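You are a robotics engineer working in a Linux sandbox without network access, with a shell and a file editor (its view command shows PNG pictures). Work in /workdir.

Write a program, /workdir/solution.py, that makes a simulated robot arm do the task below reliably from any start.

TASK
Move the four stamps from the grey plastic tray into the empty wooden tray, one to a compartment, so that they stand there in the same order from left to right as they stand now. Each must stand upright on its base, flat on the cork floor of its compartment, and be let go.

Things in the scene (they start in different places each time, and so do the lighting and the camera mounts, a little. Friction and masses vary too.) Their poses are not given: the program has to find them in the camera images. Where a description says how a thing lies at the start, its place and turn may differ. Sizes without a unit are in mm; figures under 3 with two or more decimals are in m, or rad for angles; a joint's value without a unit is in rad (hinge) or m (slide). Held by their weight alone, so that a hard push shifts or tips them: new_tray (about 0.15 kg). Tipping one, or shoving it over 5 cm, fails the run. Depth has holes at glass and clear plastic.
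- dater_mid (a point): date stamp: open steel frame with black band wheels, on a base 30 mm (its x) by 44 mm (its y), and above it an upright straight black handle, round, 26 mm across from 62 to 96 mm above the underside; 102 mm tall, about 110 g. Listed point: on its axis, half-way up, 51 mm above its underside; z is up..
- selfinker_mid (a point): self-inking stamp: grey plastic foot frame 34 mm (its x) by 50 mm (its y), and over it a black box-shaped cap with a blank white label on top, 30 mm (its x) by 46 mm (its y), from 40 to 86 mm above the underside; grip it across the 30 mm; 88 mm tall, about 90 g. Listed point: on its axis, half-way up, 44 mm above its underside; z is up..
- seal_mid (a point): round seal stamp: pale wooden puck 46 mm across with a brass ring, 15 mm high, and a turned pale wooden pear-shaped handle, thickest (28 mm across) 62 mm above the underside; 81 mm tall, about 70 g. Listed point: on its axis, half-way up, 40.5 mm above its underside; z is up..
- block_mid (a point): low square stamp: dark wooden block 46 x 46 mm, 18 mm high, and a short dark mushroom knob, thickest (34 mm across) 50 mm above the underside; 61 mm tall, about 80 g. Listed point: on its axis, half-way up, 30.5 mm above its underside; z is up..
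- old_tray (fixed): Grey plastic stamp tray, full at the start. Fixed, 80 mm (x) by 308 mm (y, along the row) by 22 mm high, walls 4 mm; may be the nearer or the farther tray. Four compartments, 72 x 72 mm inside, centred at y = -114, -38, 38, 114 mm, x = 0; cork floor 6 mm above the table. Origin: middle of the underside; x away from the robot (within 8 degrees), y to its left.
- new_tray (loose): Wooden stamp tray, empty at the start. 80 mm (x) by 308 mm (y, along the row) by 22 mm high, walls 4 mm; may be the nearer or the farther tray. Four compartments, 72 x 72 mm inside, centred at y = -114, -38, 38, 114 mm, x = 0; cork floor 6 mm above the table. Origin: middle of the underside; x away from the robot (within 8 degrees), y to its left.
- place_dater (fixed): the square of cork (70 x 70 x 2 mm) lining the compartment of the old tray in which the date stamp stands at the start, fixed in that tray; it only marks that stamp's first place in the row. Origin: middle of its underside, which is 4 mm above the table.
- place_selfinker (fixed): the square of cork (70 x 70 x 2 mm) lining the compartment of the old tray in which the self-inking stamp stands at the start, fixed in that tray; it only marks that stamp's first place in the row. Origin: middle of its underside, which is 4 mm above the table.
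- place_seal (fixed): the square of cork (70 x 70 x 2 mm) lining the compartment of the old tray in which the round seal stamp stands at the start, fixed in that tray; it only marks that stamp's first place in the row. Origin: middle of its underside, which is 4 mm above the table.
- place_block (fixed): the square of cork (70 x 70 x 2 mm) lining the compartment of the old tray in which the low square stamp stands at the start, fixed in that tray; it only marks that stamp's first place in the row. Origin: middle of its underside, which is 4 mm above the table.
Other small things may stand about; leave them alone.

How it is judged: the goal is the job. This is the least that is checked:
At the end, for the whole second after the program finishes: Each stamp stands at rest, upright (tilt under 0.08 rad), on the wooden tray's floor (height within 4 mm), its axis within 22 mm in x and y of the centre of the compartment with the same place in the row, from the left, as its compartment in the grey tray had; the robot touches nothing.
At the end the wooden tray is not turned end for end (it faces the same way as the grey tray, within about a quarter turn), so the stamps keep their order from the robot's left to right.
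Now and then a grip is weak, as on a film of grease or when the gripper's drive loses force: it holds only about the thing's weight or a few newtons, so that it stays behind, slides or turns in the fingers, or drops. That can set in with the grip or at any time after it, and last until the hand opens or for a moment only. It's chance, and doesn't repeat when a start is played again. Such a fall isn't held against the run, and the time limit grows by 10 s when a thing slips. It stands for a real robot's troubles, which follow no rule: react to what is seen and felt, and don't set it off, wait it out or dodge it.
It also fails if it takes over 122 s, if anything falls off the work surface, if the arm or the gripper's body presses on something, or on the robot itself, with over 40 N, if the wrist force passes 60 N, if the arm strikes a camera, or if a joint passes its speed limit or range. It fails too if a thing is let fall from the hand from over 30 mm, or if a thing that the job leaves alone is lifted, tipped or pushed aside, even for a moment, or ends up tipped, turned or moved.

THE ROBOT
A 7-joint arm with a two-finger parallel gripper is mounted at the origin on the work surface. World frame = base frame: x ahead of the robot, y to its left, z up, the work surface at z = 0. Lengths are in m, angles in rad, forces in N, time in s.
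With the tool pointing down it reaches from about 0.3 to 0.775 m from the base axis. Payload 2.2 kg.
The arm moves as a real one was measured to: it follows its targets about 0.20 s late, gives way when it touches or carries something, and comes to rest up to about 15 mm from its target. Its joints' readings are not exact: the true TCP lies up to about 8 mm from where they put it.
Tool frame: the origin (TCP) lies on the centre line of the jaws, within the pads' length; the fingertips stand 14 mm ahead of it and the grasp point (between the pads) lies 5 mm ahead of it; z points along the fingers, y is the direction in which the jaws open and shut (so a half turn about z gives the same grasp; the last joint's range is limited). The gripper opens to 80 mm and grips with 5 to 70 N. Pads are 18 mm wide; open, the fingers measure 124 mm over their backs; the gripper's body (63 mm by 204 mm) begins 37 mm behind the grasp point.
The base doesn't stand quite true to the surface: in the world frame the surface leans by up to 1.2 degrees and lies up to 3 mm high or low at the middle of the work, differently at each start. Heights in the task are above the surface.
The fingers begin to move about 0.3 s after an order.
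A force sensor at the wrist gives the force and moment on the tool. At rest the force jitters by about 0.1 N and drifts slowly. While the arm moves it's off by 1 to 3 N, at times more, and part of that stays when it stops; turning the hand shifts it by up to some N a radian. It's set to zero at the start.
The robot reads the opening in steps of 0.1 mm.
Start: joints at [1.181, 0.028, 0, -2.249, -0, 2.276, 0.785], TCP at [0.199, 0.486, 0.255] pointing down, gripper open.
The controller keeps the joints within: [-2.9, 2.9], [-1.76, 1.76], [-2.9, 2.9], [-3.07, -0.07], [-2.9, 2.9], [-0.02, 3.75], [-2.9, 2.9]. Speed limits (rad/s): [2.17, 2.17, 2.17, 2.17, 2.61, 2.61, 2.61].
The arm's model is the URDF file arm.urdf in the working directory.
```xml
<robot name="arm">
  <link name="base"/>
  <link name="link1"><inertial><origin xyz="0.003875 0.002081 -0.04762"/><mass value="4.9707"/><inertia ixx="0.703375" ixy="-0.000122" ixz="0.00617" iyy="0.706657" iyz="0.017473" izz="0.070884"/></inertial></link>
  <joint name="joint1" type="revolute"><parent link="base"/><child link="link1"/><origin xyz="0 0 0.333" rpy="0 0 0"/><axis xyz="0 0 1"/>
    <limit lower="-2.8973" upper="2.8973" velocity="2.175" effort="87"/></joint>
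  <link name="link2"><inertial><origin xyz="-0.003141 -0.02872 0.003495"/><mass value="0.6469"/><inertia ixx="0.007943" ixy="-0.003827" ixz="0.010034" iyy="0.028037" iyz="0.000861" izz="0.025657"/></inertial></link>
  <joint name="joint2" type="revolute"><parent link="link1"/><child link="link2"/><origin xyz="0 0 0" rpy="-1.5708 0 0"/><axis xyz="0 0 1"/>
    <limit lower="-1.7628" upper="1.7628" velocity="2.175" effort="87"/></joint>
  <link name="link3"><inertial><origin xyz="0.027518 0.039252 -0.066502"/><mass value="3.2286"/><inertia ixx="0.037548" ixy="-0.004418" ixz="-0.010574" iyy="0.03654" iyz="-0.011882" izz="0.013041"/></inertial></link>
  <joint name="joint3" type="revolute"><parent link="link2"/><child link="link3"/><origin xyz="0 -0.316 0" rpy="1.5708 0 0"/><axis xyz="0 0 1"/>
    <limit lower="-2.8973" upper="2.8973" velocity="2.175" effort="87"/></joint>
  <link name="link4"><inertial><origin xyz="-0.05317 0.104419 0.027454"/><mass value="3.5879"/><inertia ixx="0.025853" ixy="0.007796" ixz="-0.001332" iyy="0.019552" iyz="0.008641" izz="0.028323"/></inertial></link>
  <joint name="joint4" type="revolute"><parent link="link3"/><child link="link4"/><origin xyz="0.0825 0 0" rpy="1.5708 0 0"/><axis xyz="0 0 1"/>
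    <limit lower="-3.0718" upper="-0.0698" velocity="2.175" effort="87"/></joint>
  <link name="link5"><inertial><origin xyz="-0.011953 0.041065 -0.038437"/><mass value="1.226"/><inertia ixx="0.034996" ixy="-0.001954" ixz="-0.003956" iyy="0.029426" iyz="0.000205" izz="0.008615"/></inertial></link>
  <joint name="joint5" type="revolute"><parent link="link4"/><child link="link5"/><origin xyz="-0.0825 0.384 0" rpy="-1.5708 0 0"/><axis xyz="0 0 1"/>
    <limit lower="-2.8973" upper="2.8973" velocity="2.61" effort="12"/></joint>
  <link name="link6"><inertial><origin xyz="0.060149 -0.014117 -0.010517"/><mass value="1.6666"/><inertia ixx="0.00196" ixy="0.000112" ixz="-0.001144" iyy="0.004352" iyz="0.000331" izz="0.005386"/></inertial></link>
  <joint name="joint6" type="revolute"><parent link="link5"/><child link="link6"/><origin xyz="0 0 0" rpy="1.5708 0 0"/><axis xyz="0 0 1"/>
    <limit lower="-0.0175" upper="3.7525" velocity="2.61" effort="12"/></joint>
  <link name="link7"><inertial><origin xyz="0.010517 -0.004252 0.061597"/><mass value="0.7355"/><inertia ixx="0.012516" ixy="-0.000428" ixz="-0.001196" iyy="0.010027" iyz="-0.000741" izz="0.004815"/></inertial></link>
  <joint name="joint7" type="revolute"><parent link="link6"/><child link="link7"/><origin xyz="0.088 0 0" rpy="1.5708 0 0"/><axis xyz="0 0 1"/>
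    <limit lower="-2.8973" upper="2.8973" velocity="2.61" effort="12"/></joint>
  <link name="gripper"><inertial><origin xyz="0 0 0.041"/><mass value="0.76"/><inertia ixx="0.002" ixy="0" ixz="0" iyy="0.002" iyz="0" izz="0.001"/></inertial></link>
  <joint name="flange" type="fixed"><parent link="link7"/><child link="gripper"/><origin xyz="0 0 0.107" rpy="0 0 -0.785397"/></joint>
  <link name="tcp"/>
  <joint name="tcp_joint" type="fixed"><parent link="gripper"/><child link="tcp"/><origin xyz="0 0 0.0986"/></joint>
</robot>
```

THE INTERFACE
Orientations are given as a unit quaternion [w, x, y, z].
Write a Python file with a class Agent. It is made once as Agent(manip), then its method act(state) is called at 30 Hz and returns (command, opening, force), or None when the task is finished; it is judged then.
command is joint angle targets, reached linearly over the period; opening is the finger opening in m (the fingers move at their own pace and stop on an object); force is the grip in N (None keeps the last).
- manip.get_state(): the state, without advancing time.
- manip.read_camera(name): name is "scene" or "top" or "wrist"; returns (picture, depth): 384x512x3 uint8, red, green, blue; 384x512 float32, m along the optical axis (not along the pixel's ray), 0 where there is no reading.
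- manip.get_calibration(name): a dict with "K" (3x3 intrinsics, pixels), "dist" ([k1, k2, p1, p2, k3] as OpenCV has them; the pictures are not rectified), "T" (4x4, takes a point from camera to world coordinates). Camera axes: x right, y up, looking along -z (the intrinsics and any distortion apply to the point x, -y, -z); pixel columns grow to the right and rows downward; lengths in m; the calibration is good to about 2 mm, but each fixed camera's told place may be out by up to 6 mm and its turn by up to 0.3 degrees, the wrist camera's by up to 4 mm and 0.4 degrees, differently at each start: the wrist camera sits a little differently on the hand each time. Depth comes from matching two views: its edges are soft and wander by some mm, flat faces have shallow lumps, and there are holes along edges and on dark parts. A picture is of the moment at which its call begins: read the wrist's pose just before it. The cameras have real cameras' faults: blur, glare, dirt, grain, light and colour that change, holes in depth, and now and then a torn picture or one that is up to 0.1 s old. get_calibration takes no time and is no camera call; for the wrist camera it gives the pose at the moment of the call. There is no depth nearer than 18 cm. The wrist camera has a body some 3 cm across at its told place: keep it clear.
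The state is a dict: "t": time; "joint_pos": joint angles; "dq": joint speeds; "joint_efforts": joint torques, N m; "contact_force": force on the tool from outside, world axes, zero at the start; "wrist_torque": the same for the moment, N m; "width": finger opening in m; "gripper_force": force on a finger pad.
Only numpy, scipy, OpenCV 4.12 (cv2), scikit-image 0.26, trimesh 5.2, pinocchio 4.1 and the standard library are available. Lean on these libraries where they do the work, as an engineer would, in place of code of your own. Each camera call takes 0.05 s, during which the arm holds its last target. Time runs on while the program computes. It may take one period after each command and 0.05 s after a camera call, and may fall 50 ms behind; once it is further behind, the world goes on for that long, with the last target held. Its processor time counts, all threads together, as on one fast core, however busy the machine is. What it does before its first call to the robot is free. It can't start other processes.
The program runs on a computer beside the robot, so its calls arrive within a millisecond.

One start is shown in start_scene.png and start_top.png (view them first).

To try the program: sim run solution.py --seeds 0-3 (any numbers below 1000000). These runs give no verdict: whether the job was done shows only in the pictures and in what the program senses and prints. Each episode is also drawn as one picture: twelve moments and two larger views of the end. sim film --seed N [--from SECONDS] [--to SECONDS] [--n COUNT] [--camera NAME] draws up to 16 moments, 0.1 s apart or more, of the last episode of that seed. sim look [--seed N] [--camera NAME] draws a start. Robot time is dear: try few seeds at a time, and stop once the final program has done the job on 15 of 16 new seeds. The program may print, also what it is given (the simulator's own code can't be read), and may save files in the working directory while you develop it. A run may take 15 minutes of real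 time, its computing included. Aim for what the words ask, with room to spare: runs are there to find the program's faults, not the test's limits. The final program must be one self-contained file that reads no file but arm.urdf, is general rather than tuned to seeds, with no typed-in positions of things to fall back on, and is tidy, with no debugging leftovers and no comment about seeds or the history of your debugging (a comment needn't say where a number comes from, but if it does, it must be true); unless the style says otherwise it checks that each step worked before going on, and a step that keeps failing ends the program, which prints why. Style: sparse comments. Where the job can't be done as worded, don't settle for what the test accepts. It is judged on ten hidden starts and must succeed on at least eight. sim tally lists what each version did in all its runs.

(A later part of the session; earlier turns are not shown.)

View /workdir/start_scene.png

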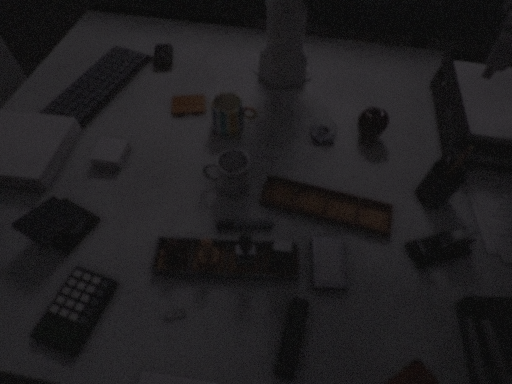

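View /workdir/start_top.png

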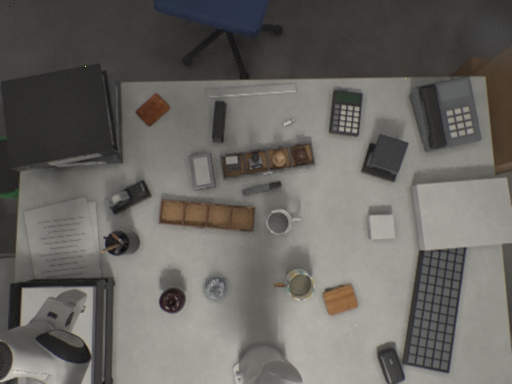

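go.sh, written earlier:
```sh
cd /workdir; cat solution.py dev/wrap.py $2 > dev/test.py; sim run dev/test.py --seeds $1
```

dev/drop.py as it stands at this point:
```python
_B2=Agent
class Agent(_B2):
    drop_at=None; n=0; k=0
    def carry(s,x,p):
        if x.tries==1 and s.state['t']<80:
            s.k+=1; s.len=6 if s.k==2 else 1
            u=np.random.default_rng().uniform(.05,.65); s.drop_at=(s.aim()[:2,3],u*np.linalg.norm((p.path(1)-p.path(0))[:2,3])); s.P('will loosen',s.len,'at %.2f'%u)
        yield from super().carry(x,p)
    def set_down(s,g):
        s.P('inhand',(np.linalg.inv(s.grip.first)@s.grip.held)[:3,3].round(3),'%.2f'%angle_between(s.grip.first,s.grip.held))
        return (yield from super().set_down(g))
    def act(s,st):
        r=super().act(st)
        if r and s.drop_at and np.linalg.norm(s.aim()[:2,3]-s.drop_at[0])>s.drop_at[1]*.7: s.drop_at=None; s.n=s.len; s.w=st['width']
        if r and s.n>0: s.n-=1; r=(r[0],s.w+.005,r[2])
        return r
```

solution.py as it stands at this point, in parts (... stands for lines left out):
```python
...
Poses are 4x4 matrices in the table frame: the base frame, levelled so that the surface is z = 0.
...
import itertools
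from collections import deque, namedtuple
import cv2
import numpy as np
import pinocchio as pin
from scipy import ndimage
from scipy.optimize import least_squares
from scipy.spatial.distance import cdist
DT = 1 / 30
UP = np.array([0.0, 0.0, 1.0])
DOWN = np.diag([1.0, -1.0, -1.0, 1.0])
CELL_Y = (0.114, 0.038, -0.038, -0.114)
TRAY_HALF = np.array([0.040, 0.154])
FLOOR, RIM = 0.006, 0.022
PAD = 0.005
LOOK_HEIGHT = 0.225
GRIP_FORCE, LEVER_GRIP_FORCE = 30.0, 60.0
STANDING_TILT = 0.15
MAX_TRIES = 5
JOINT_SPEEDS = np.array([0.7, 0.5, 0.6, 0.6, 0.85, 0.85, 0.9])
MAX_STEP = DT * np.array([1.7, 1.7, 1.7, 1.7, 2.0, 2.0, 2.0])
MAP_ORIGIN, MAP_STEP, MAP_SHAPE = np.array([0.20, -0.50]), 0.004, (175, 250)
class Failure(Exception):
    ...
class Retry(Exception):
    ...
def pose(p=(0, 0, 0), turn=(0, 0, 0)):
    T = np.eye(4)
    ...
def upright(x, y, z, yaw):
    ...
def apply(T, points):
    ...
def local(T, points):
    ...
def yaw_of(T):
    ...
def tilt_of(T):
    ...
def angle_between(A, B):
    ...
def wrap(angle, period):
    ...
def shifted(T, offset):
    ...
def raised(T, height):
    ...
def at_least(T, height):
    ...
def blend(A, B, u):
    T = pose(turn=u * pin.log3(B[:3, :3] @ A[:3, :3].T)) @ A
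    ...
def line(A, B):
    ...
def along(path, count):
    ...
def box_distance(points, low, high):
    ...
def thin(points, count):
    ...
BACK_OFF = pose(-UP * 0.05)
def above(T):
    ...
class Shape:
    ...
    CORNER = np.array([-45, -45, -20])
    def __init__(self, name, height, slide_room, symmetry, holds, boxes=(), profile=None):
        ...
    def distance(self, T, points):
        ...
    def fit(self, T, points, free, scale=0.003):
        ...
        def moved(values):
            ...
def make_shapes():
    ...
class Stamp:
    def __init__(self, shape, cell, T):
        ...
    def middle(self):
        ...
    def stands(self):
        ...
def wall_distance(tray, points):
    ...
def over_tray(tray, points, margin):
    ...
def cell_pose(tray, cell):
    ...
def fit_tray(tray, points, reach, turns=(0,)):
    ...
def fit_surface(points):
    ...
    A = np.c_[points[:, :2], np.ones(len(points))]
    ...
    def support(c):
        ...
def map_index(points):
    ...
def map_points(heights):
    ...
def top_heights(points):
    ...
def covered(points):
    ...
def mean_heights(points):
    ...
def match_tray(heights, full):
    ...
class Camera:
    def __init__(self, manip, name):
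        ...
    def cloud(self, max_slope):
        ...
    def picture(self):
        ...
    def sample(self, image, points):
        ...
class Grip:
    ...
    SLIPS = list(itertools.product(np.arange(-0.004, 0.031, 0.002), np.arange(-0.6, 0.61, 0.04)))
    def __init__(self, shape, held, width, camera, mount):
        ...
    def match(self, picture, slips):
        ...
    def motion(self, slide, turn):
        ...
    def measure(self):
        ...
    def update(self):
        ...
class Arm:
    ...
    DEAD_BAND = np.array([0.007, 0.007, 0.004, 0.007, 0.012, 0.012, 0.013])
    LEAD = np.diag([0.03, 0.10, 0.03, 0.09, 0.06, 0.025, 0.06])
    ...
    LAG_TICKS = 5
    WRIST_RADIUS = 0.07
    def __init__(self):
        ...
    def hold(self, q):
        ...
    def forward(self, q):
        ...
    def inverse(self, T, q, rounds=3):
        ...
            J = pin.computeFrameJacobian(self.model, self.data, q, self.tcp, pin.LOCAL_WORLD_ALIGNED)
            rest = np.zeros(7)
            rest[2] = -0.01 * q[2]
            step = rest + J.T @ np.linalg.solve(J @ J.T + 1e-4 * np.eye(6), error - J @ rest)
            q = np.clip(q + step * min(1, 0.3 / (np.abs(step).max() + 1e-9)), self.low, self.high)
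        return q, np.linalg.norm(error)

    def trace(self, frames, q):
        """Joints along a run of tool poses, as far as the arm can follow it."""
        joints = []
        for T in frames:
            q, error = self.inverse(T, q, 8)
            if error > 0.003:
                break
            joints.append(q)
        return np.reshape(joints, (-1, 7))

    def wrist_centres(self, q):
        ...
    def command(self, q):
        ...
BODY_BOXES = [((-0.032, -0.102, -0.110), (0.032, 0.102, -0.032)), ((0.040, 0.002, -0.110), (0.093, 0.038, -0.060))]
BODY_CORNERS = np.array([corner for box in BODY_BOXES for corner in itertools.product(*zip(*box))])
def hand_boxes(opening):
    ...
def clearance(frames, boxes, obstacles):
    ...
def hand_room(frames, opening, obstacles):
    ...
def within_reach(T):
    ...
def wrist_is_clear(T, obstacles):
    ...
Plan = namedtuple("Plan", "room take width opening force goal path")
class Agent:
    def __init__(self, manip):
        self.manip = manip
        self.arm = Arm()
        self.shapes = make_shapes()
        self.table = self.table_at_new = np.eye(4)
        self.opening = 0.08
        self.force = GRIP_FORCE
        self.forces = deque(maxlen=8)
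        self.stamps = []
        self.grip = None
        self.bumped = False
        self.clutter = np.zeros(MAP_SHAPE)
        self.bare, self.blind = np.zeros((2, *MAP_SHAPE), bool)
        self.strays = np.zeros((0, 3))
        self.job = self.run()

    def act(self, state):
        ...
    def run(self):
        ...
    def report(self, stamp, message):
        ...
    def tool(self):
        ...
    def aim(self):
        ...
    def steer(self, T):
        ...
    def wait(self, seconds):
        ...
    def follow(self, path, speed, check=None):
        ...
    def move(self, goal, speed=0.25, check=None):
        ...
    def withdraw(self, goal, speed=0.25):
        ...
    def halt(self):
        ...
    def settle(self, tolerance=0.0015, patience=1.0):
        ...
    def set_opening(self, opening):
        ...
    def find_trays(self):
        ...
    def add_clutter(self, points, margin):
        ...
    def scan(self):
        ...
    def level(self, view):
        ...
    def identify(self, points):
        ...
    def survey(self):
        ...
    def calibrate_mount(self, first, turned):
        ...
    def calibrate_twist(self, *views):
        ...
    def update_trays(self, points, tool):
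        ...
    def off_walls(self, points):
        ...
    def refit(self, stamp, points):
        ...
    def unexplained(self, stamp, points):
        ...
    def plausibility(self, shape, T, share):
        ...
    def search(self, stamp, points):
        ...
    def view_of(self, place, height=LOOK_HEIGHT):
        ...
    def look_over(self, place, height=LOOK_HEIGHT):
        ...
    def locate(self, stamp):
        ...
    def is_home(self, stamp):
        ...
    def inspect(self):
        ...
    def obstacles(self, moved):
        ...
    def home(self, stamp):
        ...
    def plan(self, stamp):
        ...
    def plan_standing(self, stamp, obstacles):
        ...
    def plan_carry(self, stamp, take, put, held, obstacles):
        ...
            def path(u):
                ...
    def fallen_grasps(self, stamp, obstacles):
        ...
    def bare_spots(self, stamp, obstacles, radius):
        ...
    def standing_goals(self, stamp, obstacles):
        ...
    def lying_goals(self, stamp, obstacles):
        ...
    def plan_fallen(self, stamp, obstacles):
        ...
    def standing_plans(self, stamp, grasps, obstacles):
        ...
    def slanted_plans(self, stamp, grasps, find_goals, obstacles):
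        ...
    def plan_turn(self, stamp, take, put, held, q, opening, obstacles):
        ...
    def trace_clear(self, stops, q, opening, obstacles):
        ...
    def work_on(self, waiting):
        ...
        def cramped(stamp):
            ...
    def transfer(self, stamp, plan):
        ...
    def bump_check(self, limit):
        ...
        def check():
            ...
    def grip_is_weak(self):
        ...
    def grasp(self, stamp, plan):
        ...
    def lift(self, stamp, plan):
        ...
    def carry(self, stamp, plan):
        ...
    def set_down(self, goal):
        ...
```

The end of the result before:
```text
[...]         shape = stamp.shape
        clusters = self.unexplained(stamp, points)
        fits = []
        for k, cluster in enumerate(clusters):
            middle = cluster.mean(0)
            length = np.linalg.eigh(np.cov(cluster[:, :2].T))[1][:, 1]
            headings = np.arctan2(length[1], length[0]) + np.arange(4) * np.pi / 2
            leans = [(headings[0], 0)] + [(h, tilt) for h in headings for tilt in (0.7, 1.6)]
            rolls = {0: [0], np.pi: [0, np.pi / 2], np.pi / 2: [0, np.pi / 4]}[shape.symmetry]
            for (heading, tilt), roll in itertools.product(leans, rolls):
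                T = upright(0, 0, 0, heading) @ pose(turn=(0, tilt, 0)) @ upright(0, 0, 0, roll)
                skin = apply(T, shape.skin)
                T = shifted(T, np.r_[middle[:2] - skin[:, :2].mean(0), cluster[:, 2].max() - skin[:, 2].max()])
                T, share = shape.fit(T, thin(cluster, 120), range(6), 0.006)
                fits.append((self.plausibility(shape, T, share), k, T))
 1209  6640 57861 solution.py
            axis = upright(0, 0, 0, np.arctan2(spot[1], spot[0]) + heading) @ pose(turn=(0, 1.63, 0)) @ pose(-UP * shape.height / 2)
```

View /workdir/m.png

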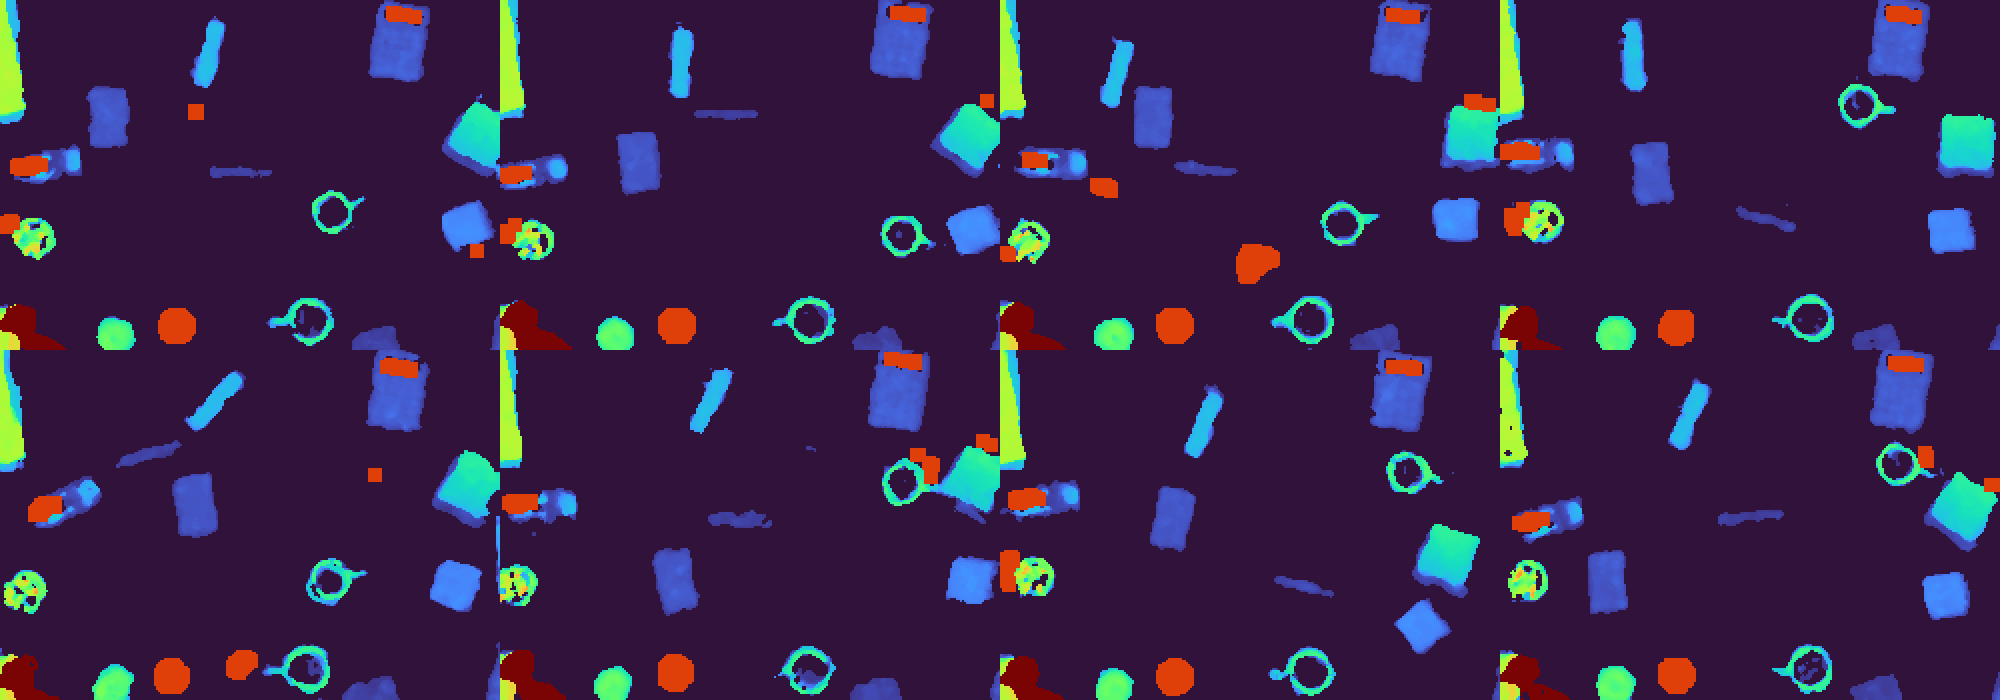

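```bash
cd /workdir; sed -n '1,130p;800,1209p' solution.py | cut -c1-140 | head -c 29000
```

```text
"""Move four stamps from the grey tray to the wooden tray, keeping their order.

Poses are 4x4 matrices in the table frame: the base frame, levelled so that the surface is z = 0.
The job is a generator that yields once per control period.
"""
import itertools
from collections import deque, namedtuple

import cv2
import numpy as np
import pinocchio as pin
from scipy import ndimage
from scipy.optimize import least_squares
from scipy.spatial.distance import cdist

DT = 1 / 30
UP = np.array([0.0, 0.0, 1.0])
DOWN = np.diag([1.0, -1.0, -1.0, 1.0])

CELL_Y = (0.114, 0.038, -0.038, -0.114)
TRAY_HALF = np.array([0.040, 0.154])
FLOOR, RIM = 0.006, 0.022

PAD = 0.005
LOOK_HEIGHT = 0.225
GRIP_FORCE, LEVER_GRIP_FORCE = 30.0, 60.0
STANDING_TILT = 0.15
MAX_TRIES = 5
JOINT_SPEEDS = np.array([0.7, 0.5, 0.6, 0.6, 0.85, 0.85, 0.9])
MAX_STEP = DT * np.array([1.7, 1.7, 1.7, 1.7, 2.0, 2.0, 2.0])

MAP_ORIGIN, MAP_STEP, MAP_SHAPE = np.array([0.20, -0.50]), 0.004, (175, 250)


class Failure(Exception):
    """The job can't go on."""


class Retry(Exception):
    """A step failed; look again and repeat it."""


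# ---------------------------------------------------------------- geometry

def pose(p=(0, 0, 0), turn=(0, 0, 0)):
    T = np.eye(4)
    T[:3, :3] = pin.exp3(np.asarray(turn, float))
    T[:3, 3] = p
    return T


def upright(x, y, z, yaw):
    return pose((x, y, z), (0, 0, yaw))


def apply(T, points):
    return np.asarray(points) @ T[:3, :3].T + T[:3, 3]


def local(T, points):
    return (np.asarray(points) - T[:3, 3]) @ T[:3, :3]


def yaw_of(T):
    return np.arctan2(T[1, 0], T[0, 0])


def tilt_of(T):
    return np.arccos(np.clip(T[2, 2], -1, 1))


def angle_between(A, B):
    return np.linalg.norm(pin.log3(B[:3, :3] @ A[:3, :3].T))


def wrap(angle, period):
    return (angle + period / 2) % period - period / 2


def shifted(T, offset):
    return pose(offset) @ T


def raised(T, height):
    return shifted(T, UP * height)


def at_least(T, height):
    return raised(T, max(height - T[2, 3], 0))


def blend(A, B, u):
    T = pose(turn=u * pin.log3(B[:3, :3] @ A[:3, :3].T)) @ A
    T[:3, 3] = (1 - u) * A[:3, 3] + u * B[:3, 3]
    return T


def line(A, B):
    return lambda u: blend(A, B, u)


def along(path, count):
    return [path(u) for u in np.linspace(0, 1, count)]


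def box_distance(points, low, high):
    d = np.maximum(np.asarray(low) - points, points - np.asarray(high))
    return np.linalg.norm(np.maximum(d, 0), axis=-1) + np.minimum(d.max(-1), 0)


def thin(points, count):
    return points[np.linspace(0, len(points) - 1, min(count, len(points))).astype(int)]


BACK_OFF = pose(-UP * 0.05)


def above(T):
    """Where the hand comes from, and goes back to, on its way to a slanted pose."""
    return at_least(T @ BACK_OFF, 0.19)


# ---------------------------------------------------------------- stamps and trays

class Shape:
    """A stamp, given in mm: boxes (x, y, z0, z1), a turned profile (z, radius), and holds (z, x, y), best first."""
    CORNER = np.array([-45, -45, -20])

    def __init__(self, name, height, slide_room, symmetry, holds, boxes=(), profile=None):
        self.name, self.symmetry = name, symmetry
                fits.append((self.plausibility(shape, T, share), k, T))
        best = (0.5, None, None)
        for _, k, T in sorted(fits, key=lambda f: -f[0])[:4]:
            T, share = shape.fit(T, thin(clusters[k], 400), range(6))
            best = max(best, (self.plausibility(shape, T, share), k, T), key=lambda f: f[0])
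        _, found, T = best
        if T is None:
            return None
        self.strays = np.vstack([self.strays] + [thin(c, 300) for k, c in enumerate(clusters) if k != found])
        if tilt_of(T) < STANDING_TILT:
            T, _ = shape.fit(upright(*T[:3, 3], yaw_of(T)), thin(clusters[found], 400), (0, 1, 2, 5))
        return T

    def view_of(self, place, height=LOOK_HEIGHT):
        radius = np.linalg.norm(place[:2])
        x, y = place[:2] * np.clip(radius, 0.33, 0.82 - 0.25 * height) / radius
        return upright(x, y, height, yaw_of(self.old_tray) + np.pi / 2) @ DOWN

    def look_over(self, place, height=LOOK_HEIGHT):
        view = self.view_of(place, height)
        if angle_between(view, self.aim()) > 0.05 or np.linalg.norm((view - self.aim())[:3, 3]) > 0.01:
            yield from self.move(view)
        yield from self.settle(0.006)
        _, points = yield from self.scan()
        self.update_trays(points, self.tool())
        return points

    def locate(self, stamp):
        """Look down on a stamp until it is seen where it is thought to be, searching around if need be."""
        expected = place = stamp.middle()
        height = LOOK_HEIGHT
        around = iter(((0, 0), (0, 0.1), (0, -0.08), (-0.08, 0.04)))
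        for _ in range(2 * MAX_TRIES):
            points = yield from self.look_over(place, height)
            self.strays = np.zeros((0, 3))
            T = self.refit(stamp, points)
            if T is None:
                T = self.search(stamp, points)
            if T is not None:
                axis = np.outer((0, stamp.shape.height), UP)
                change = np.linalg.norm(apply(T, axis) - apply(stamp.pose, axis), axis=1).max()
                stamp.pose = T
                if height > LOOK_HEIGHT or np.linalg.norm((stamp.middle() - place)[:2]) > 0.05:
                    place, height = stamp.middle(), LOOK_HEIGHT
                elif change < 0.008:
                    return
            elif offset := next(around, None):
                place, height = expected + (*offset, 0), 0.3
            else:
                break
        raise Failure(f"the {stamp.name} can't be found")

    def is_home(self, stamp):
        off = local(cell_pose(self.new_tray, stamp.cell), stamp.pose[:3, 3])
        return tilt_of(stamp.pose) < 0.05 and np.abs(off[:2]).max() < 0.017 and abs(off[2]) < 0.003

    def inspect(self):
        """Check the whole wooden tray in one view."""
        yield from self.move(self.new_tray @ pose((0, 0, 0.275)) @ DOWN)
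        yield from self.settle(0.006)
        doubted = self.stamps
        for _ in range(3):
            _, points = yield from self.scan()
            self.update_trays(points, self.tool())
            for stamp in doubted:
                if (T := self.refit(stamp, points)) is not None:
                    stamp.pose = T
                stamp.done = T is not None and self.is_home(stamp)
            if not (doubted := [s for s in doubted if not s.done]):
                return

    # ---- planning

    def obstacles(self, moved):
        """Points on everything near but one stamp."""
        ground = map_points(self.clutter)
        for tray in (self.old_tray, self.new_tray):
            near = np.flatnonzero(over_tray(tray, ground, 0.005))
            ground[near, 2] = RIM * (wall_distance(tray, ground[near]) < 0.0025)
        points = np.vstack([ground[ground[:, 2] > 0], self.strays]
                           + [apply(s.pose, s.shape.skin[:500]) for s in self.stamps if s is not moved])
        middle = (moved.pose[:2, 3] + cell_pose(self.new_tray, moved.cell)[:2, 3]) / 2
        return points[np.linalg.norm(points[:, :2] - middle, axis=1) < 0.42]

    def home(self, stamp):
        """The middle of the stamp's compartment, levelled as it was seen from above the wooden tray."""
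        return np.linalg.inv(self.table) @ self.table_at_new @ cell_pose(self.new_tray, stamp.cell)

    def plan(self, stamp):
        obstacles = self.obstacles(stamp)
        if stamp.stands():
            return self.plan_standing(stamp, obstacles)
        # A slanted hand sweeps low and wide, so holes in the depth, which may be glass, are kept clear too.
        glass = map_points(np.full(MAP_SHAPE, 0.07))[(self.blind & ~self.bare).ravel()][::2]
        glass = glass[~over_tray(self.old_tray, glass, 0.03) & ~over_tray(self.new_tray, glass, 0.03)]
        return self.plan_fallen(stamp, np.vstack([obstacles, glass]))

    def plan_standing(self, stamp, obstacles):
        """Take it from above, turning the hand as far as is needed to clear its neighbours."""
        shape = stamp.shape
        home = self.home(stamp)
        if clearance([home], shape.boxes, obstacles) < 0.002:
            return None
        square = wrap(yaw_of(home) - yaw_of(stamp.pose), shape.symmetry or 1e-9)
        if not shape.symmetry:
            stamp.pose = upright(*stamp.pose[:3, 3], yaw_of(home))
        turns = np.radians([0, 15, -15, 30, -30, 50, -50, 70, -70, -90] if shape.round_grip else [0])
        width = shape.grip_width
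        options = []
        for opening, turn in itertools.product((width + 0.028, width + 0.016), turns):
            hand = upright(0, 0, shape.grip_height + PAD, np.pi / 2 + turn) @ DOWN
            take = upright(*stamp.pose[:3, 3], yaw_of(home) - square) @ hand
            options.append((hand_room([take, home @ hand], opening, obstacles), take, opening, home @ hand))
            if options[-1][0] > 0.012:
                break
        room, take, opening, put = max(options, key=lambda option: option[0])
        if room <= 0.002:
            return None
        held = np.linalg.inv(take) @ stamp.pose
        path = self.plan_carry(stamp, take, put, held, obstacles)
        return path and Plan(room, take, width, opening, GRIP_FORCE, put @ held, path)

    def plan_carry(self, stamp, take, put, held, obstacles):
        """The lowest clear way across, with room below for the stamp to slide in the fingers."""
        shape = stamp.shape
        side = np.sign(local(self.new_tray, take[:3, 3])[0]) * self.new_tray[:3, 0]
        for extra, bow in itertools.product((0, 0.015, 0.04, 0.07, 0.11), (0, 0.1, 0.2)):
            height = RIM + shape.slide_room + extra
            straight = line(raised(take, height - stamp.pose[2, 3]), raised(put, height - FLOOR))

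            def path(u):
                return shifted(straight(u), 3 * bow * u * (1 - u) * (2 * u - 1) * side)

            frames = along(path, 14)[1:-1]
            if (clearance([T @ held for T in frames], shape.boxes, obstacles) > 0.011
                    and hand_room(frames, shape.grip_width, obstacles) > 0.011):
                return path
        return None

    def fallen_grasps(self, stamp, obstacles):
        """Clear grasps of a leaning or lying stamp as (lean from its axis, room, tool pose, width, opening)."""
        shape = stamp.shape
        obstacles = obstacles[np.linalg.norm(obstacles - stamp.middle(), axis=1) < 0.2]
        rolls = np.arange(4) * np.pi / 2
        if shape.round_grip:
            rolls = np.arctan2(stamp.pose[2, 1], stamp.pose[2, 0]) + np.arange(12) * np.pi / 6
        leans = np.radians([0, 20, 35, 50, 60, 70, 80, 95])
        view = self.view_of(stamp.middle())
        options = []
        for (rank, hold), (k, roll), lean in itertools.product(enumerate(shape.holds), enumerate(rolls),
                                                               np.r_[leans, -leans[1:]]):
            centred = stamp.pose @ upright(0, 0, hold[0], roll) @ pose(turn=(0, lean, 0)) @ DOWN
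            if centred[2, 2] > -0.6 or abs(centred[2, 1]) > 0.5:
                continue
            width = hold[2 - k % 2]
            for back, opening in itertools.product((0, 0.004), (width + 0.022, width + 0.010)):
                take = centred @ pose(-UP * (PAD + back))
                tips = apply(take, list(itertools.product((-0.009, 0.009), (-opening / 2, opening / 2), (0.014,))))
                room = hand_room([take @ pose(-UP * d) for d in (0, 0.025, 0.05)], opening, obstacles)
                if tips[:, 2].min() > 0.003 and room > 0.001:
                    cost = abs(lean) + 0.4 * angle_between(view, take) + 0.3 * bool(rank) - 80 * min(room, 0.008)
                    options.append((cost, abs(lean), room, take, width, opening))
                    break
        return [option[1:] for option in sorted(options, key=lambda option: option[0])]

    def bare_spots(self, stamp, obstacles, radius):
        """Places on the table that have been seen to be bare, nearest first."""
        size = int(2 * radius / MAP_STEP)
        free = ndimage.minimum_filter(ndimage.binary_closing(self.bare, np.ones((3, 3))), size, mode="constant")
        spots = map_points(np.zeros(MAP_SHAPE)).reshape(*MAP_SHAPE, 3)[::7, ::7][free[::7, ::7]]
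        away = np.linalg.norm(spots - stamp.middle(), axis=1)
        reach = np.linalg.norm(spots, axis=1)
        fit = (away < 0.25) & (reach > 0.4) & (reach < 0.74) & (cdist(spots[:, :2], obstacles[:, :2]).min(1) > radius)
        return spots[fit][np.argsort(away[fit])]

    def standing_goals(self, stamp, obstacles):
        """Upright in its own compartment, in one of the grey tray's, or on the table, the least turn first."""
        cells = [self.home(stamp)] + [cell_pose(self.old_tray, cell) for cell in range(4)]
        places = [(T, 4 if stamp.shape.symmetry else 12) for T in cells
                  if clearance([T], stamp.shape.boxes, obstacles) > 0.004]
        places += [(pose(spot), 12) for spot in thin(self.bare_spots(stamp, obstacles, 0.038)[:30], 10)]
        goals = [(angle_between(stamp.pose, goal) + 4 * np.linalg.norm((goal - cells[0])[:2, 3]) + 2 * bool(rank), goal)
                 for rank, (place, count) in enumerate(places)
                 for goal in (place @ upright(0, 0, 0, 2 * np.pi * k / count) for k in range(count))]
        return [goal for _, goal in sorted(goals, key=lambda g: g[0])]

    def lying_goals(self, stamp, obstacles):
        """Lying on the open table, with room for the slanted grasp that will stand it up."""
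        shape = stamp.shape
        roll = np.arctan2(stamp.pose[2, 1], -stamp.pose[2, 0])
        if shape.symmetry:
            roll -= wrap(roll, np.pi / 2)
        goals = []
        for spot, heading in itertools.product(thin(self.bare_spots(stamp, obstacles, 0.05)[:40], 10),
                                               np.radians([0, 45, -45, 90, -90])):
            axis = upright(0, 0, 0, np.arctan2(spot[1], spot[0]) + heading) @ pose(turn=(0, 1.63, 0)) @ pose(-UP * shape.height / 2)
            axis = shifted(axis, spot - UP * apply(axis @ upright(0, 0, 0, roll), shape.skin)[:, 2].min())
            hand = axis @ pose(UP * shape.grip_height, (0, -1.2, 0)) @ DOWN @ pose(-UP * PAD)
            if hand_room([hand, hand @ upright(0, 0, -0.01, np.pi)], 0.07, obstacles) > 0.003:
                goals.append(axis @ upright(0, 0, 0, roll))
        return sorted(goals, key=lambda T: angle_between(stamp.pose, T) + 8 * np.linalg.norm((T - stamp.pose)[:2, 3]))

    def plan_fallen(self, stamp, obstacles):
        """Take it at a slant and turn the hand until it is upright; failing that, lay it where this can be done."""
        grasps = self.fallen_grasps(stamp, obstacles)
        if plan := next(self.standing_plans(stamp, grasps, obstacles), None):
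            return plan
        plans = self.slanted_plans(stamp, grasps, self.lying_goals, obstacles)
        for plan in itertools.islice(plans, 5):
            laid = Stamp(stamp.shape, stamp.cell, plan.goal)
            if next(self.standing_plans(laid, self.fallen_grasps(laid, obstacles), obstacles), None):
                return plan
        return None

    def standing_plans(self, stamp, grasps, obstacles):
        return self.slanted_plans(stamp, [g for g in grasps if g[0] < 1.45], self.standing_goals, obstacles)

    def slanted_plans(self, stamp, grasps, find_goals, obstacles):
        """Plans that the arm can follow from one of the grasps to one of the goals."""
        goals = find_goals(stamp, obstacles) if grasps else []
        view = self.view_of(stamp.middle())
        at_view, _ = self.arm.inverse(self.table @ view, self.arm.target, 20)
        for _, room, take, width, opening in grasps[:8]:
            q = self.trace_clear([view, above(take), take @ BACK_OFF, take], at_view, opening, obstacles)
            if q is None:
                continue
            held = np.linalg.inv(take) @ stamp.pose
            puts = (goal @ np.linalg.inv(held) for goal in goals)
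            puts = (T for T in puts if within_reach(T @ BACK_OFF)
                    and hand_room([T, T @ BACK_OFF], opening, obstacles) > 0.008 and wrist_is_clear(T, obstacles))
            for put in itertools.islice(puts, 16):
                if path := self.plan_turn(stamp, take, put, held, q, opening, obstacles):
                    yield Plan(room, take, width, opening, LEVER_GRIP_FORCE, put @ held, path)

    def plan_turn(self, stamp, take, put, held, q, opening, obstacles):
        for lift in (0.05, 0.09, 0.14):
            path = line(raised(take, lift + 0.015), raised(put, lift))
            frames = along(path, 10)
            if (min(apply(T @ held, stamp.shape.skin[:200])[:, 2].min() for T in frames) < RIM + 0.012
                    or clearance([T @ held for T in frames], stamp.shape.boxes, obstacles) < 0.012
                    or hand_room(frames, opening, obstacles) < 0.012):
                continue
            stops = [take, path(0), path(1), put, put @ BACK_OFF, above(put), self.view_of(put[:3, 3])]
            return path if self.trace_clear(stops, q, opening, obstacles) is not None else None
        return None

    def trace_clear(self, stops, q, opening, obstacles):
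        """The joints at the end of straight moves between the stops, or None if the arm won't pass."""
        frames = [T for A, B in zip(stops, stops[1:]) for T in along(line(A, B), 7)[1:]]
        joints = self.arm.trace([self.table @ T for T in frames], q)
        if len(joints) < len(frames) or joints[:, 5].min() < 0.9 or np.abs(np.diff(joints, axis=0)).max() > 0.7:
            return None
        for q in joints[1::2]:
            centres = local(self.table, self.arm.wrist_centres(q))
            if min(centres[:, 2].min(), cdist(centres, obstacles).min()) < Arm.WRIST_RADIUS + 0.01:
                return None
        return joints[-1] if hand_room(frames[1::2], opening, obstacles) > 0 else None

    # ---- handling

    def work_on(self, waiting):
        """Move the first stamp that has room, starting at the end to which the wooden tray is offset."""
        if local(self.old_tray, self.new_tray[:3, 3])[1] < 0:
            waiting = waiting[::-1]

        def cramped(stamp):
            if not stamp.stands():
                return 0
            plan = self.plan(stamp)
            return 3 if plan is None else 2 if plan.room < 0.009 else 1

        first = next((s for s in waiting if cramped(s) < 2), None)
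        for stamp in [first] * (first is not None) + [s for s in waiting if s is not first]:
            yield from self.locate(stamp)
            while not self.is_home(stamp) and (plan := self.plan(stamp)):
                stamp.tries += 1
                if stamp.tries > MAX_TRIES:
                    raise Failure(f"the {stamp.name} could not be placed in {MAX_TRIES} tries")
                yield from self.transfer(stamp, plan)
            stamp.done = self.is_home(stamp)
            if stamp.done:
                return
            self.report(stamp, "no clear way to move it yet")
        raise Failure("the hand has no room to move the " + ", ".join(s.name for s in waiting))

    def transfer(self, stamp, plan):
        """One try at moving a stamp; it ends with the hand open above the stamp and its pose known."""
        tray_touched = False
        try:
            yield from self.grasp(stamp, plan)
            yield from self.lift(stamp, plan)
            tray_touched = True
            yield from self.carry(stamp, plan)
            tray_touched = False
        except Retry as retry:
            self.report(stamp, retry)
            if self.grip and tray_touched:
                stamp.pose = self.last_held_at @ self.grip.held
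            yield from self.wait(0.2)
        self.grip = None
        yield from self.set_opening(plan.opening)
        if self.aim()[2, 2] > -0.98:
            yield from self.withdraw(self.aim() @ BACK_OFF, 0.08)
            yield from self.withdraw(at_least(self.aim(), 0.19))
        else:
            yield from self.withdraw(self.aim() @ pose(UP * (self.aim()[2, 3] - LOOK_HEIGHT)))
        if tray_touched:
            yield from self.look_over(self.home(stamp)[:3, 3])
        yield from self.locate(stamp)

    def bump_check(self, limit):
        """A check that the stamp is still held, and that stops the arm if the wrist force changes by over limit."""
        rest = np.mean(self.forces, axis=0)

        def check():
            if self.grip and self.state["width"] < 0.006:
                raise Retry("it slipped from the fingers")
            if self.grip and self.state["width"] > self.grip.width - 0.003:
                self.last_held_at = self.tool()
            self.bumped = min(np.linalg.norm(self.forces[k] - rest) for k in (-1, -2)) > limit
            if self.bumped:
                self.halt()
            return self.bumped

        return check

    def grip_is_weak(self):
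        return self.state["gripper_force"] < 0.5 * self.force or self.state["width"] < self.grip.width - 0.002

    def grasp(self, stamp, plan):
        shape, take = stamp.shape, plan.take
        self.opening, self.force = plan.opening, plan.force
        if not stamp.stands():
            self.report(stamp, "it has fallen over")
            yield from self.move(above(take))
            yield from self.move(take @ BACK_OFF)
        else:
            yield from self.move(take @ pose(UP * (shape.grip_height - shape.height - 0.022)))
        yield from self.settle(0.003, 0.5)
        yield from self.move(take, 0.06, self.bump_check(7))
        if self.bumped:
            if local(take, self.tool()[:3, 3])[2] < -0.007:
                raise Retry("the hand met something on its way down")
            yield from self.move(self.aim() @ pose(-UP * 0.002))
        yield from self.settle(0.002, 0.7)
        yield from self.set_opening(0.0)
        width = self.state["width"]
        if abs(width - plan.width) > 0.005:
            raise Retry(f"the fingers closed to {width * 1e3:.0f} mm")
        held = np.linalg.inv(self.tool()) @ stamp.pose
        held[1, 3] -= apply(held, UP * shape.grip_height)[1]
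        self.last_held_at = self.tool()
        self.grip = Grip(shape, held, width, self.cameras["wrist"], self.mount)

    def lift(self, stamp, plan):
        """Lift, and put a standing stamp straight back if the grip proves poor."""
        yield from self.move(plan.path(0), 0.1, self.bump_check(15))
        yield from self.wait(0.25)
        self.bump_check(15)()
        if stamp.stands() and (self.grip.update() or self.grip_is_weak()):
            yield from self.set_down(stamp.pose)
            raise Retry("the grip was weak, so it was put back")

    def carry(self, stamp, plan):
        goal = plan.goal
        yield from self.follow(plan.path, 0.11, self.bump_check(14 if plan.force == LEVER_GRIP_FORCE else 8))
        knocked = self.bumped
        if knocked:
            self.report(stamp, "it brushed something on the way")
            yield from self.move(raised(self.aim(), 0.03), 0.1, self.bump_check(20))
            yield from self.move(raised(plan.path(1), 0.03), 0.08, self.bump_check(20))
        bound_home = np.linalg.norm((goal - self.home(stamp))[:3, 3]) < 0.01
        for last_try in (False, True):
            if knocked and bound_home:
                before = self.home(stamp)
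                yield from self.move(at_least(self.aim(), 0.18), 0.1, self.bump_check(20))
                yield from self.settle(0.006)
                _, points = yield from self.scan()
                self.update_trays(points, self.tool())
                goal = self.home(stamp) @ np.linalg.inv(before) @ goal
                yield from self.move(raised(goal, 0.045) @ np.linalg.inv(self.grip.held), 0.1, self.bump_check(20))
            yield from self.settle(0.003, 0.5)
            if self.grip.update():
                self.report(stamp, "it shifted in the fingers")
            height = yield from self.set_down(goal)
            knocked = height > 0.011
            if not (knocked and bound_home) or last_try:
                break
            self.report(stamp, f"it met something {height * 1e3:.0f} mm above the floor")
        stamp.pose = goal

    def set_down(self, goal):
        """Bring the stamp upright over the goal and lower it until it is felt to stand; returns its height then."""
        put = goal @ np.linalg.inv(self.grip.held)
        height = max(self.aim()[2, 3] - put[2, 3], 0)
        if angle_between(put, self.aim()) > 0.04 or np.linalg.norm((put - self.aim())[:2, 3]) > 0.004:
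            yield from self.move(raised(put, height), 0.05, self.bump_check(8))
            yield from self.wait(0.3)
        rest = np.mean(self.forces, axis=0)
        held_check = self.bump_check(20)
        speed = 0.0
        while height > -0.008 and not held_check():
            speed = min(speed + 0.15 * DT, np.clip(3 * height, 0.014, 0.04))
            height -= speed * DT
            self.steer(raised(put, height))
            yield
            if min(self.forces[-1][2], self.forces[-2][2]) - rest[2] > 3.5:
                break
        self.halt()
        return self.tool()[2, 3] - put[2, 3]
```

```bash
cd /workdir; python - <<'E'
s=open('solution.py').read()
def rep(a,b):
    global s
    assert s.count(a)==1,a
    s=s.replace(a,b)
def between(a,b,new):
    global s
    i=s.index(a); j=s.index(b,i) if b else len(s); s=s[:i]+new+s[j:]
between("        square = wrap(yaw_of(home)","    def plan_carry",'''        # Of the poses that the stamp's symmetry makes alike, take the one nearest to the tray's.
        askew = wrap(yaw_of(stamp.pose) - yaw_of(home), shape.symmetry) if shape.symmetry else 0.0
        stamp.pose = upright(*stamp.pose[:3, 3], yaw_of(home) + askew)
        turns = np.radians([0, 15, -15, 30, -30, 50, -50, 70, -70, -90] if shape.round_grip else [0])
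        room, best = 0.002, None
        for opening, turn in itertools.product(shape.grip_width + np.array([0.028, 0.016]), turns):
            hand = upright(0, 0, shape.grip_height + PAD, np.pi / 2 + turn) @ DOWN
            ends = [stamp.pose @ hand, home @ hand]
            free = hand_room(ends, opening, obstacles)
            if free > room and len(self.arm.trace([self.table @ T for T in ends], self.arm.target, 20)) == 2:
                room, best = free, (*ends, opening)
            if room > 0.012:
                break
        if best is None:
            return None
        take, put, opening = best
        path = self.plan_carry(stamp, take, put, obstacles)
        return path and Plan(room, take, shape.grip_width, opening, GRIP_FORCE, home, path)

''')
rep("def plan_carry(self, stamp, take, put, held, obstacles)","def plan_carry(self, stamp, take, put, obstacles)")
rep("        side = np.sign(","        held = np.linalg.inv(take) @ stamp.pose\n        side = np.sign(")
rep("def trace(self, frames, q):","def trace(self, frames, q, rounds=8):")
rep("self.inverse(T, q, 8)","self.inverse(T, q, rounds)")
rep('''            axis = upright(0, 0, 0, np.arctan2(spot[1], spot[0]) + heading) @ pose(turn=(0, 1.63, 0)) @ pose(-UP * shape.height / 2)
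''','''            axis = upright(0, 0, 0, np.arctan2(spot[1], spot[0]) + heading) @ lying
''')
rep("        goals = []\n        for spot","        lying = pose(turn=(0, 1.63, 0)) @ pose(-UP * shape.height / 2)\n        goals = []\n        for spot")
between("        def cramped(stamp)","            yield from self.locate(stamp)",'''        def has_room(stamp):
            plan = self.plan(stamp) if stamp.stands() else None
            return not stamp.stands() or (plan is not None and plan.room > 0.009)

        first = next(filter(has_room, waiting), None)
        for stamp in sorted(waiting, key=lambda s: s is not first):
''')
between("    def bump_check","            self.bumped = min",'''    def check_held(self):
        if self.state["width"] < 0.006:
            raise Retry("it slipped from the fingers")
        if self.state["width"] > self.grip.width - 0.003:
            self.last_held_at = self.tool()

    def bump_check(self, limit):
        """A check that a gripped stamp is held, and that stops the arm if the wrist force changes by over limit."""
        rest = np.mean(self.forces, axis=0)

        def check():
            if self.grip:
                self.check_held()
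''')
rep('''        self.bump_check(15)()
        if stamp.stands() and (self.grip.update() or self.grip_is_weak()):
            yield from self.set_down(stamp.pose)
            raise Retry("the grip was weak, so it was put back")
''','''        self.check_held()
        snagged = self.bumped
        if snagged or (stamp.stands() and (self.grip.update() or self.grip_is_weak())):
            yield from self.set_down(stamp.pose)
            raise Retry(("it snagged" if snagged else "the grip was weak") + ", so it was put back")
''')
s=s.replace("tray_touched","lost_on_way")
rep("if self.grip and lost_on_way:","if lost_on_way:")
rep("        self.arm = Arm()\n","        cv2.setNumThreads(1)\n        self.arm = Arm()\n")
rep('''BACK_OFF = pose(-UP * 0.05)


def above''','''def above''')
rep("DOWN = np.diag([1.0, -1.0, -1.0, 1.0])\n","DOWN = np.diag([1.0, -1.0, -1.0, 1.0])\nBACK_OFF = pin.SE3(np.eye(3), -0.05 * UP).homogeneous\n")
rep("PAD = 0.005\n","PAD = 0.005  # from the TCP to the grasp point\n")
rep("MAP_ORIGIN, MAP_STEP","# Height maps cover the arm's reach ahead of the base.\nMAP_ORIGIN, MAP_STEP")
rep('''        self.grip = None
        self.bumped = False
''','''        self.state = self.cameras = self.mount = self.seen_from = None
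        self.old_tray = self.new_tray = None
        self.grip = self.last_held_at = None
        self.bumped = False
''')
open('solution.py','w').write(s)
E
awk 'length>120' solution.py
sed -i 's/s.k+=1; s.len=6 if s.k==2 else 1/s.k+=1; s.len=6/; s/if x.tries==1 and s.state\[.t.\]<80:/if x.tries==1 and s.k==0 and s.state["t"]>20 and "squ" not in x.name:/' dev/drop.py
bash dev/go.sh 12-15 dev/drop.py | sed 's/array//g' | grep -v inhand
```

```text
seed 12: ran (74.21 s, 0.92 s of it while the program computed)
  peaks (forces smoothed over 0.04 s; joint_speed as a share of its limit): {'wrist_N': 6.77, 'joint_speed': 0.68}
  printed:
    [7.4] trays [ 0.632 -0.061] [ 0.434 -0.084] coarse err [-6.  7.] [-8.  6.] cam [-0.2  0.4  0. ] twist 0.028 ['seal', 'squa', 'date', 'self']
    [9.2] look self moved [-0.8  0.4  0. ] tilt 0.00 home [190.1  13.   -0. ] tray moved [0. 0.]
    [9.2] plan room 0.025 lift 0.042 yaw 98 z
    [17.9] down -3.4 w0 29.9 w 29.9
    [20.4] look self moved [ 1.8  0.6 -0.4] tilt 0.00 home [ 3.4 -0.1 -0. ] tray moved [-1.9  0.3]
    [22.4] look date moved [-0.3  1.1  0. ] tilt 0.00 home [193.3   5.2  -0. ] tray moved [0. 0.]
    [22.4] plan room 0.030 lift 0.042 yaw 101 z
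    [27.1] will loosen 6 at 0.26
    28.5 s, date stamp: it slipped from the fingers
    [33.6] search (([ 0.542, -0.112,  0.   ]), ([0., 0., 1.]))
    [34.2] search (([ 0.542, -0.112,  0.   ]), ([0., 0., 1.]))
    [34.2] look date moved [ 42.5   4.6 -48.5] tilt 0.00 home [106.7   1.4  -5.7] tray moved [ 0.6 -0.3]
    [34.2] plan room 0.023 lift 0.048 yaw 103 z
    [42.2] down 0.6 w0 25.0 w 25.0
    [44.7] look date moved [ 0.3  0.7 -0. ] tilt 0.00 home [ 0.5  0.6 -0. ] tray moved [-0.1  0. ]
    [46.8] look squa moved [-0.7  1.8  0. ] tilt 0.00 home [203.2   6.   -0. ] tray moved [0. 0.]
    [46.8] plan room 0.024 lift 0.034 yaw 104 z
    [55.2] down 0.7 w0 32.3 w 32.3
    [58.0] look squa moved [ 2.   1.3 -0.3] tilt 0.00 home [ 0.6  0.9 -0. ] tray moved [1.5 0.3]
    [60.0] look seal moved [-0.8  3.1  0. ] tilt 0.00 home [201.4  10.6  -0. ] tray moved [0. 0.]
    [60.0] plan room 0.030 lift 0.034 yaw 94 z
    [68.4] down -0.2 w0 26.4 w 26.4
    [71.0] look seal moved [ 3.   0.8 -0.6] tilt 0.00 home [ 3.1  0.6 -0. ] tray moved [0. 0.]
    All four stamps stand in the wooden tray at 72.8 s.
    dump 918297
seed 13: ran (96.32 s, 1.33 s of it while the program computed)
  peaks (forces smoothed over 0.04 s; joint_speed as a share of its limit): {'wrist_N': 5.19, 'joint_speed': 0.68}
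  printed:
    [8.7] trays [0.648 0.08 ] [0.507 0.016] coarse err [-10.  10.] [-9. 10.] cam [-0.2 -3.6  0. ] twist 0.026 ['squa', 'seal', 'self', 'date']
    [10.6] look date moved [-1.6 -0.2  0. ] tilt 0.00 home [130.4  83.6  -0. ] tray moved [0. 0.]
    [10.6] plan room 0.030 lift 0.042 yaw 78 z
    [18.9] down -1.6 w0 24.9 w 24.9
    [21.8] look date moved [-0.3  0.3 -2.4] tilt 0.00 home [ 1.1  0.6 -0. ] tray moved [-2.  -0.1]
    [23.9] look self moved [-1.7  0.8  0. ] tilt 0.00 home [128.8  83.1  -0. ] tray moved [0. 0.]
    [23.9] plan room 0.030 lift 0.042 yaw 86 z
    [28.5] will loosen 6 at 0.28
    29.9 s, self-inking stamp: it slipped from the fingers
    [34.0] search (([0.552, 0.003, 0.016]), ([0.91, 0.08, 0.41]))
    [35.4] search (([0.552, 0.003, 0.016]), ([0.91, 0.07, 0.41]))
    [35.4] look self moved [ 26.6  15.8 -34.6] tilt 1.15 home [48.1 31.5 10.1] tray moved [0.4 0.1]
    [35.4] plan room 0.006 lift 0.065 yaw 2 z [-0.27 -0.06 -0.96] [ 0.66  0.38 -0.64] [ 0.678 -0.19   0.   ]
    35.4 s, self-inking stamp: it has fallen over
    [47.9] down -4.0 w0 44.7 w 44.7
    [53.2] search (([ 0.653, -0.189,  0.   ]), ([0., 0., 1.]))
    [53.6] search (([ 0.653, -0.188,  0.   ]), ([0., 0., 1.]))
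    [53.6] look self moved [-25.3   1.5   0.1] tilt 0.00 home [ 174.3 -144.4   -5.9] tray moved [0. 0.]
    [53.6] plan room 0.030 lift 0.048 yaw 144 z
    [64.1] down -0.2 w0 29.9 w 29.9
    [66.9] look self moved [ 2.1 -0.1 -4.4] tilt 0.00 home [ 2.4  0.  -0. ] tray moved [-0.3  0.2]
    [69.0] look seal moved [-1.4  1.2  0. ] tilt 0.00 home [129.6  76.8  -0. ] tray moved [0. 0.]
    [69.0] plan room 0.025 lift 0.034 yaw 82 z
    [77.0] down -0.0 w0 26.4 w 26.4
    [79.9] look seal moved [ 0.4  1.2 -1.4] tilt 0.00 home [-0.2  1.  -0. ] tray moved [0.5 0.1]
    [81.9] look squa moved [-1.1  1.6  0. ] tilt 0.00 home [117.7  87.8  -0. ] tray moved [0. 0.]
    [81.9] plan room 0.024 lift 0.034 yaw 84 z
    [90.0] down 0.0 w0 32.3 w 32.3
    [93.0] look squa moved [-1.5  0.5 -1.4] tilt 0.00 home [-1.5  0.3 -0. ] tray moved [0. 0.]
    All four stamps stand in the wooden tray at 94.9 s.
    dump 953609
seed 14: ran (94.64 s, 1.09 s of it while the program computed)
  peaks (forces smoothed over 0.04 s; joint_speed as a share of its limit): {'wrist_N': 5.46, 'joint_speed': 0.68}
  printed:
    [7.2] trays [ 0.661 -0.003] [ 0.474 -0.03 ] coarse err [-7. 13.] [-12.  12.] cam [ 2.3 -1.   0. ] twist 0.027 ['squa', 'self', 'seal', 'date']
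    [9.1] look date moved [-1.1 -0.1  0. ] tilt 0.00 home [195.9  14.2  -0. ] tray moved [0. 0.]
    [9.1] plan room 0.030 lift 0.042 yaw 106 z
    [17.6] down -0.9 w0 25.0 w 25.0
    [20.1] look date moved [ 0.7  0.9 -1.2] tilt 0.00 home [ 2.1  0.4 -0. ] tray moved [-2.3  0.2]
    [22.2] look seal moved [-0.9  1.4  0. ] tilt 0.00 home [189.1  20.9  -0. ] tray moved [0. 0.]
    [22.2] plan room 0.026 lift 0.034 yaw 93 z
    [26.8] will loosen 6 at 0.47
    28.3 s, seal stamp: it slipped from the fingers
    [32.4] search (([ 0.546, -0.02 ,  0.022]), ([-0.97,  0.  ,  0.25]))
    [32.8] search (([ 0.546, -0.02 ,  0.022]), ([-0.97,  0.  ,  0.25]))
    [32.8] look seal moved [ 37.1  44.6 -18.1] tilt 1.32 home [73.3 43.2 16.2] tray moved [ 0.6 -0.2]
    [32.8] plan room 0.008 lift 0.065 yaw 180 z [ 0.43 -0.   -0.9 ] [-0.15  0.75 -0.64] [0.566 0.006 0.   ]
    32.8 s, seal stamp: it has fallen over
    [49.5] down -4.0 w0 26.1 w 26.1
    [54.0] search (([0.574, 0.007, 0.   ]), ([0., 0., 1.]))
    [54.4] search (([0.574, 0.007, 0.   ]), ([0., 0., 1.]))
    [54.4] look seal moved [8.4 1.1 0.3] tilt 0.00 home [103.6  68.3  -5.7] tray moved [0. 0.]
    [54.4] plan room 0.015 lift 0.040 yaw 63 z
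    [62.6] down 0.3 w0 26.3 w 26.3
    [65.7] look seal moved [ 2.3 -0.9  0.3] tilt 0.00 home [ 2.9 -1.  -0. ] tray moved [-0.8 -0.1]
    [67.7] look self moved [-0.6  0.5  0. ] tilt 0.00 home [191.3  22.3  -0. ] tray moved [0. 0.]
    [67.7] plan room 0.030 lift 0.042 yaw 106 z
    [76.3] down 0.4 w0 29.9 w 29.9
    [78.8] look self moved [ 1.5  0.8 -0.4] tilt 0.00 home [ 0.8  0.1 -0. ] tray moved [0.8 0.6]
    [80.7] look squa moved [-0.2  1.9  0. ] tilt 0.00 home [188.5  13.1  -0. ] tray moved [0. 0.]
    [80.7] plan room 0.021 lift 0.034 yaw 88 z
    [88.9] down 0.1 w0 32.3 w 32.3
    [91.4] look squa moved [-0.5  0.5 -1. ] tilt 0.00 home [-2. -1. -0.] tray moved [0.3 1.5]
    All four stamps stand in the wooden tray at 93.2 s.
    dump 933533
seed 15: ran (86.19 s, 0.91 s of it while the program computed)
  peaks (forces smoothed over 0.04 s; joint_speed as a share of its limit): {'wrist_N': 4.83, 'joint_speed': 0.69}
  printed:
    [8.8] trays [0.5   0.038] [ 0.688 -0.041] coarse err [-10.   4.] [-10.  11.] cam [1.  3.5 0. ] twist 0.040 ['self', 'squa', 'date', 'seal']
    [10.8] look seal moved [ 0.4 -0.3  0. ] tilt 0.00 home [-206.3   63.4   -0. ] tray moved [0. 0.]
    [10.8] plan room 0.024 lift 0.034 yaw 86 z
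    [19.5] down -2.6 w0 26.3 w 26.3
    [22.4] look seal moved [ 2.2 -0.9 -0.6] tilt 0.00 home [ 1.  -1.8 -0. ] tray moved [1. 1.]
    [24.5] look date moved [0.4 0.5 0. ] tilt 0.00 home [-196.3   62.6   -0. ] tray moved [0. 0.]
    [24.5] plan room 0.030 lift 0.042 yaw 75 z
    [29.1] will loosen 6 at 0.19
    30.4 s, date stamp: it slipped from the fingers
    [35.3] search (([ 0.573, -0.04 ,  0.018]), ([-0.84, -0.49,  0.24]))
    [36.7] search (([ 0.572, -0.042,  0.019]), ([-0.85, -0.48,  0.23]))
    [36.7] look date moved [-32.5   3.8 -28.4] tilt 1.34 home [-115.3   27.2   12.6] tray moved [0. 0.]
    [36.7] plan room 0.002 lift 0.065 yaw 29 z [ 0.58  0.33 -0.75] [ 0.1  -0.57 -0.82] [ 0.686 -0.077  0.005]
    36.7 s, date stamp: it has fallen over
    [51.6] down -4.5 w0 24.5 w 24.5
    [56.0] look date moved [ -3.5 -13.9   0.8] tilt 0.00 home [ -3.7 -14.   -0. ] tray moved [ 0.9 -0.1]
    [58.1] look squa moved [-0.6  2.1  0. ] tilt 0.00 home [-193.3   66.2   -0. ] tray moved [0. 0.]
    [58.1] plan room 0.013 lift 0.034 yaw 90 z
    [66.5] down 1.7 w0 32.3 w 32.3
    [69.5] look squa moved [ 0.8 -0.8  4.2] tilt 0.00 home [ 0.9 -0.7 -0. ] tray moved [-0.3 -0. ]
    [71.5] look self moved [-1.7  2.3  0. ] tilt 0.00 home [-184.8   60.2   -0. ] tray moved [0. 0.]
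    [71.5] plan room 0.030 lift 0.042 yaw 77 z
    [80.0] down 1.5 w0 29.9 w 29.9
    [82.9] look self moved [ 1.6 -1.   4. ] tilt 0.00 home [ 2.5 -1.9 -0. ] tray moved [-0.6  1.1]
    All four stamps stand in the wooden tray at 84.8 s.
    dump 920707
seed 12 drawn, picture: /workdir/pics/film_31_12.png
seed 13 drawn, picture: /workdir/pics/film_31_13.png
seed 14 drawn, picture: /workdir/pics/film_31_14.png
seed 15 drawn, picture: /workdir/pics/film_31_15.png
4 run
```

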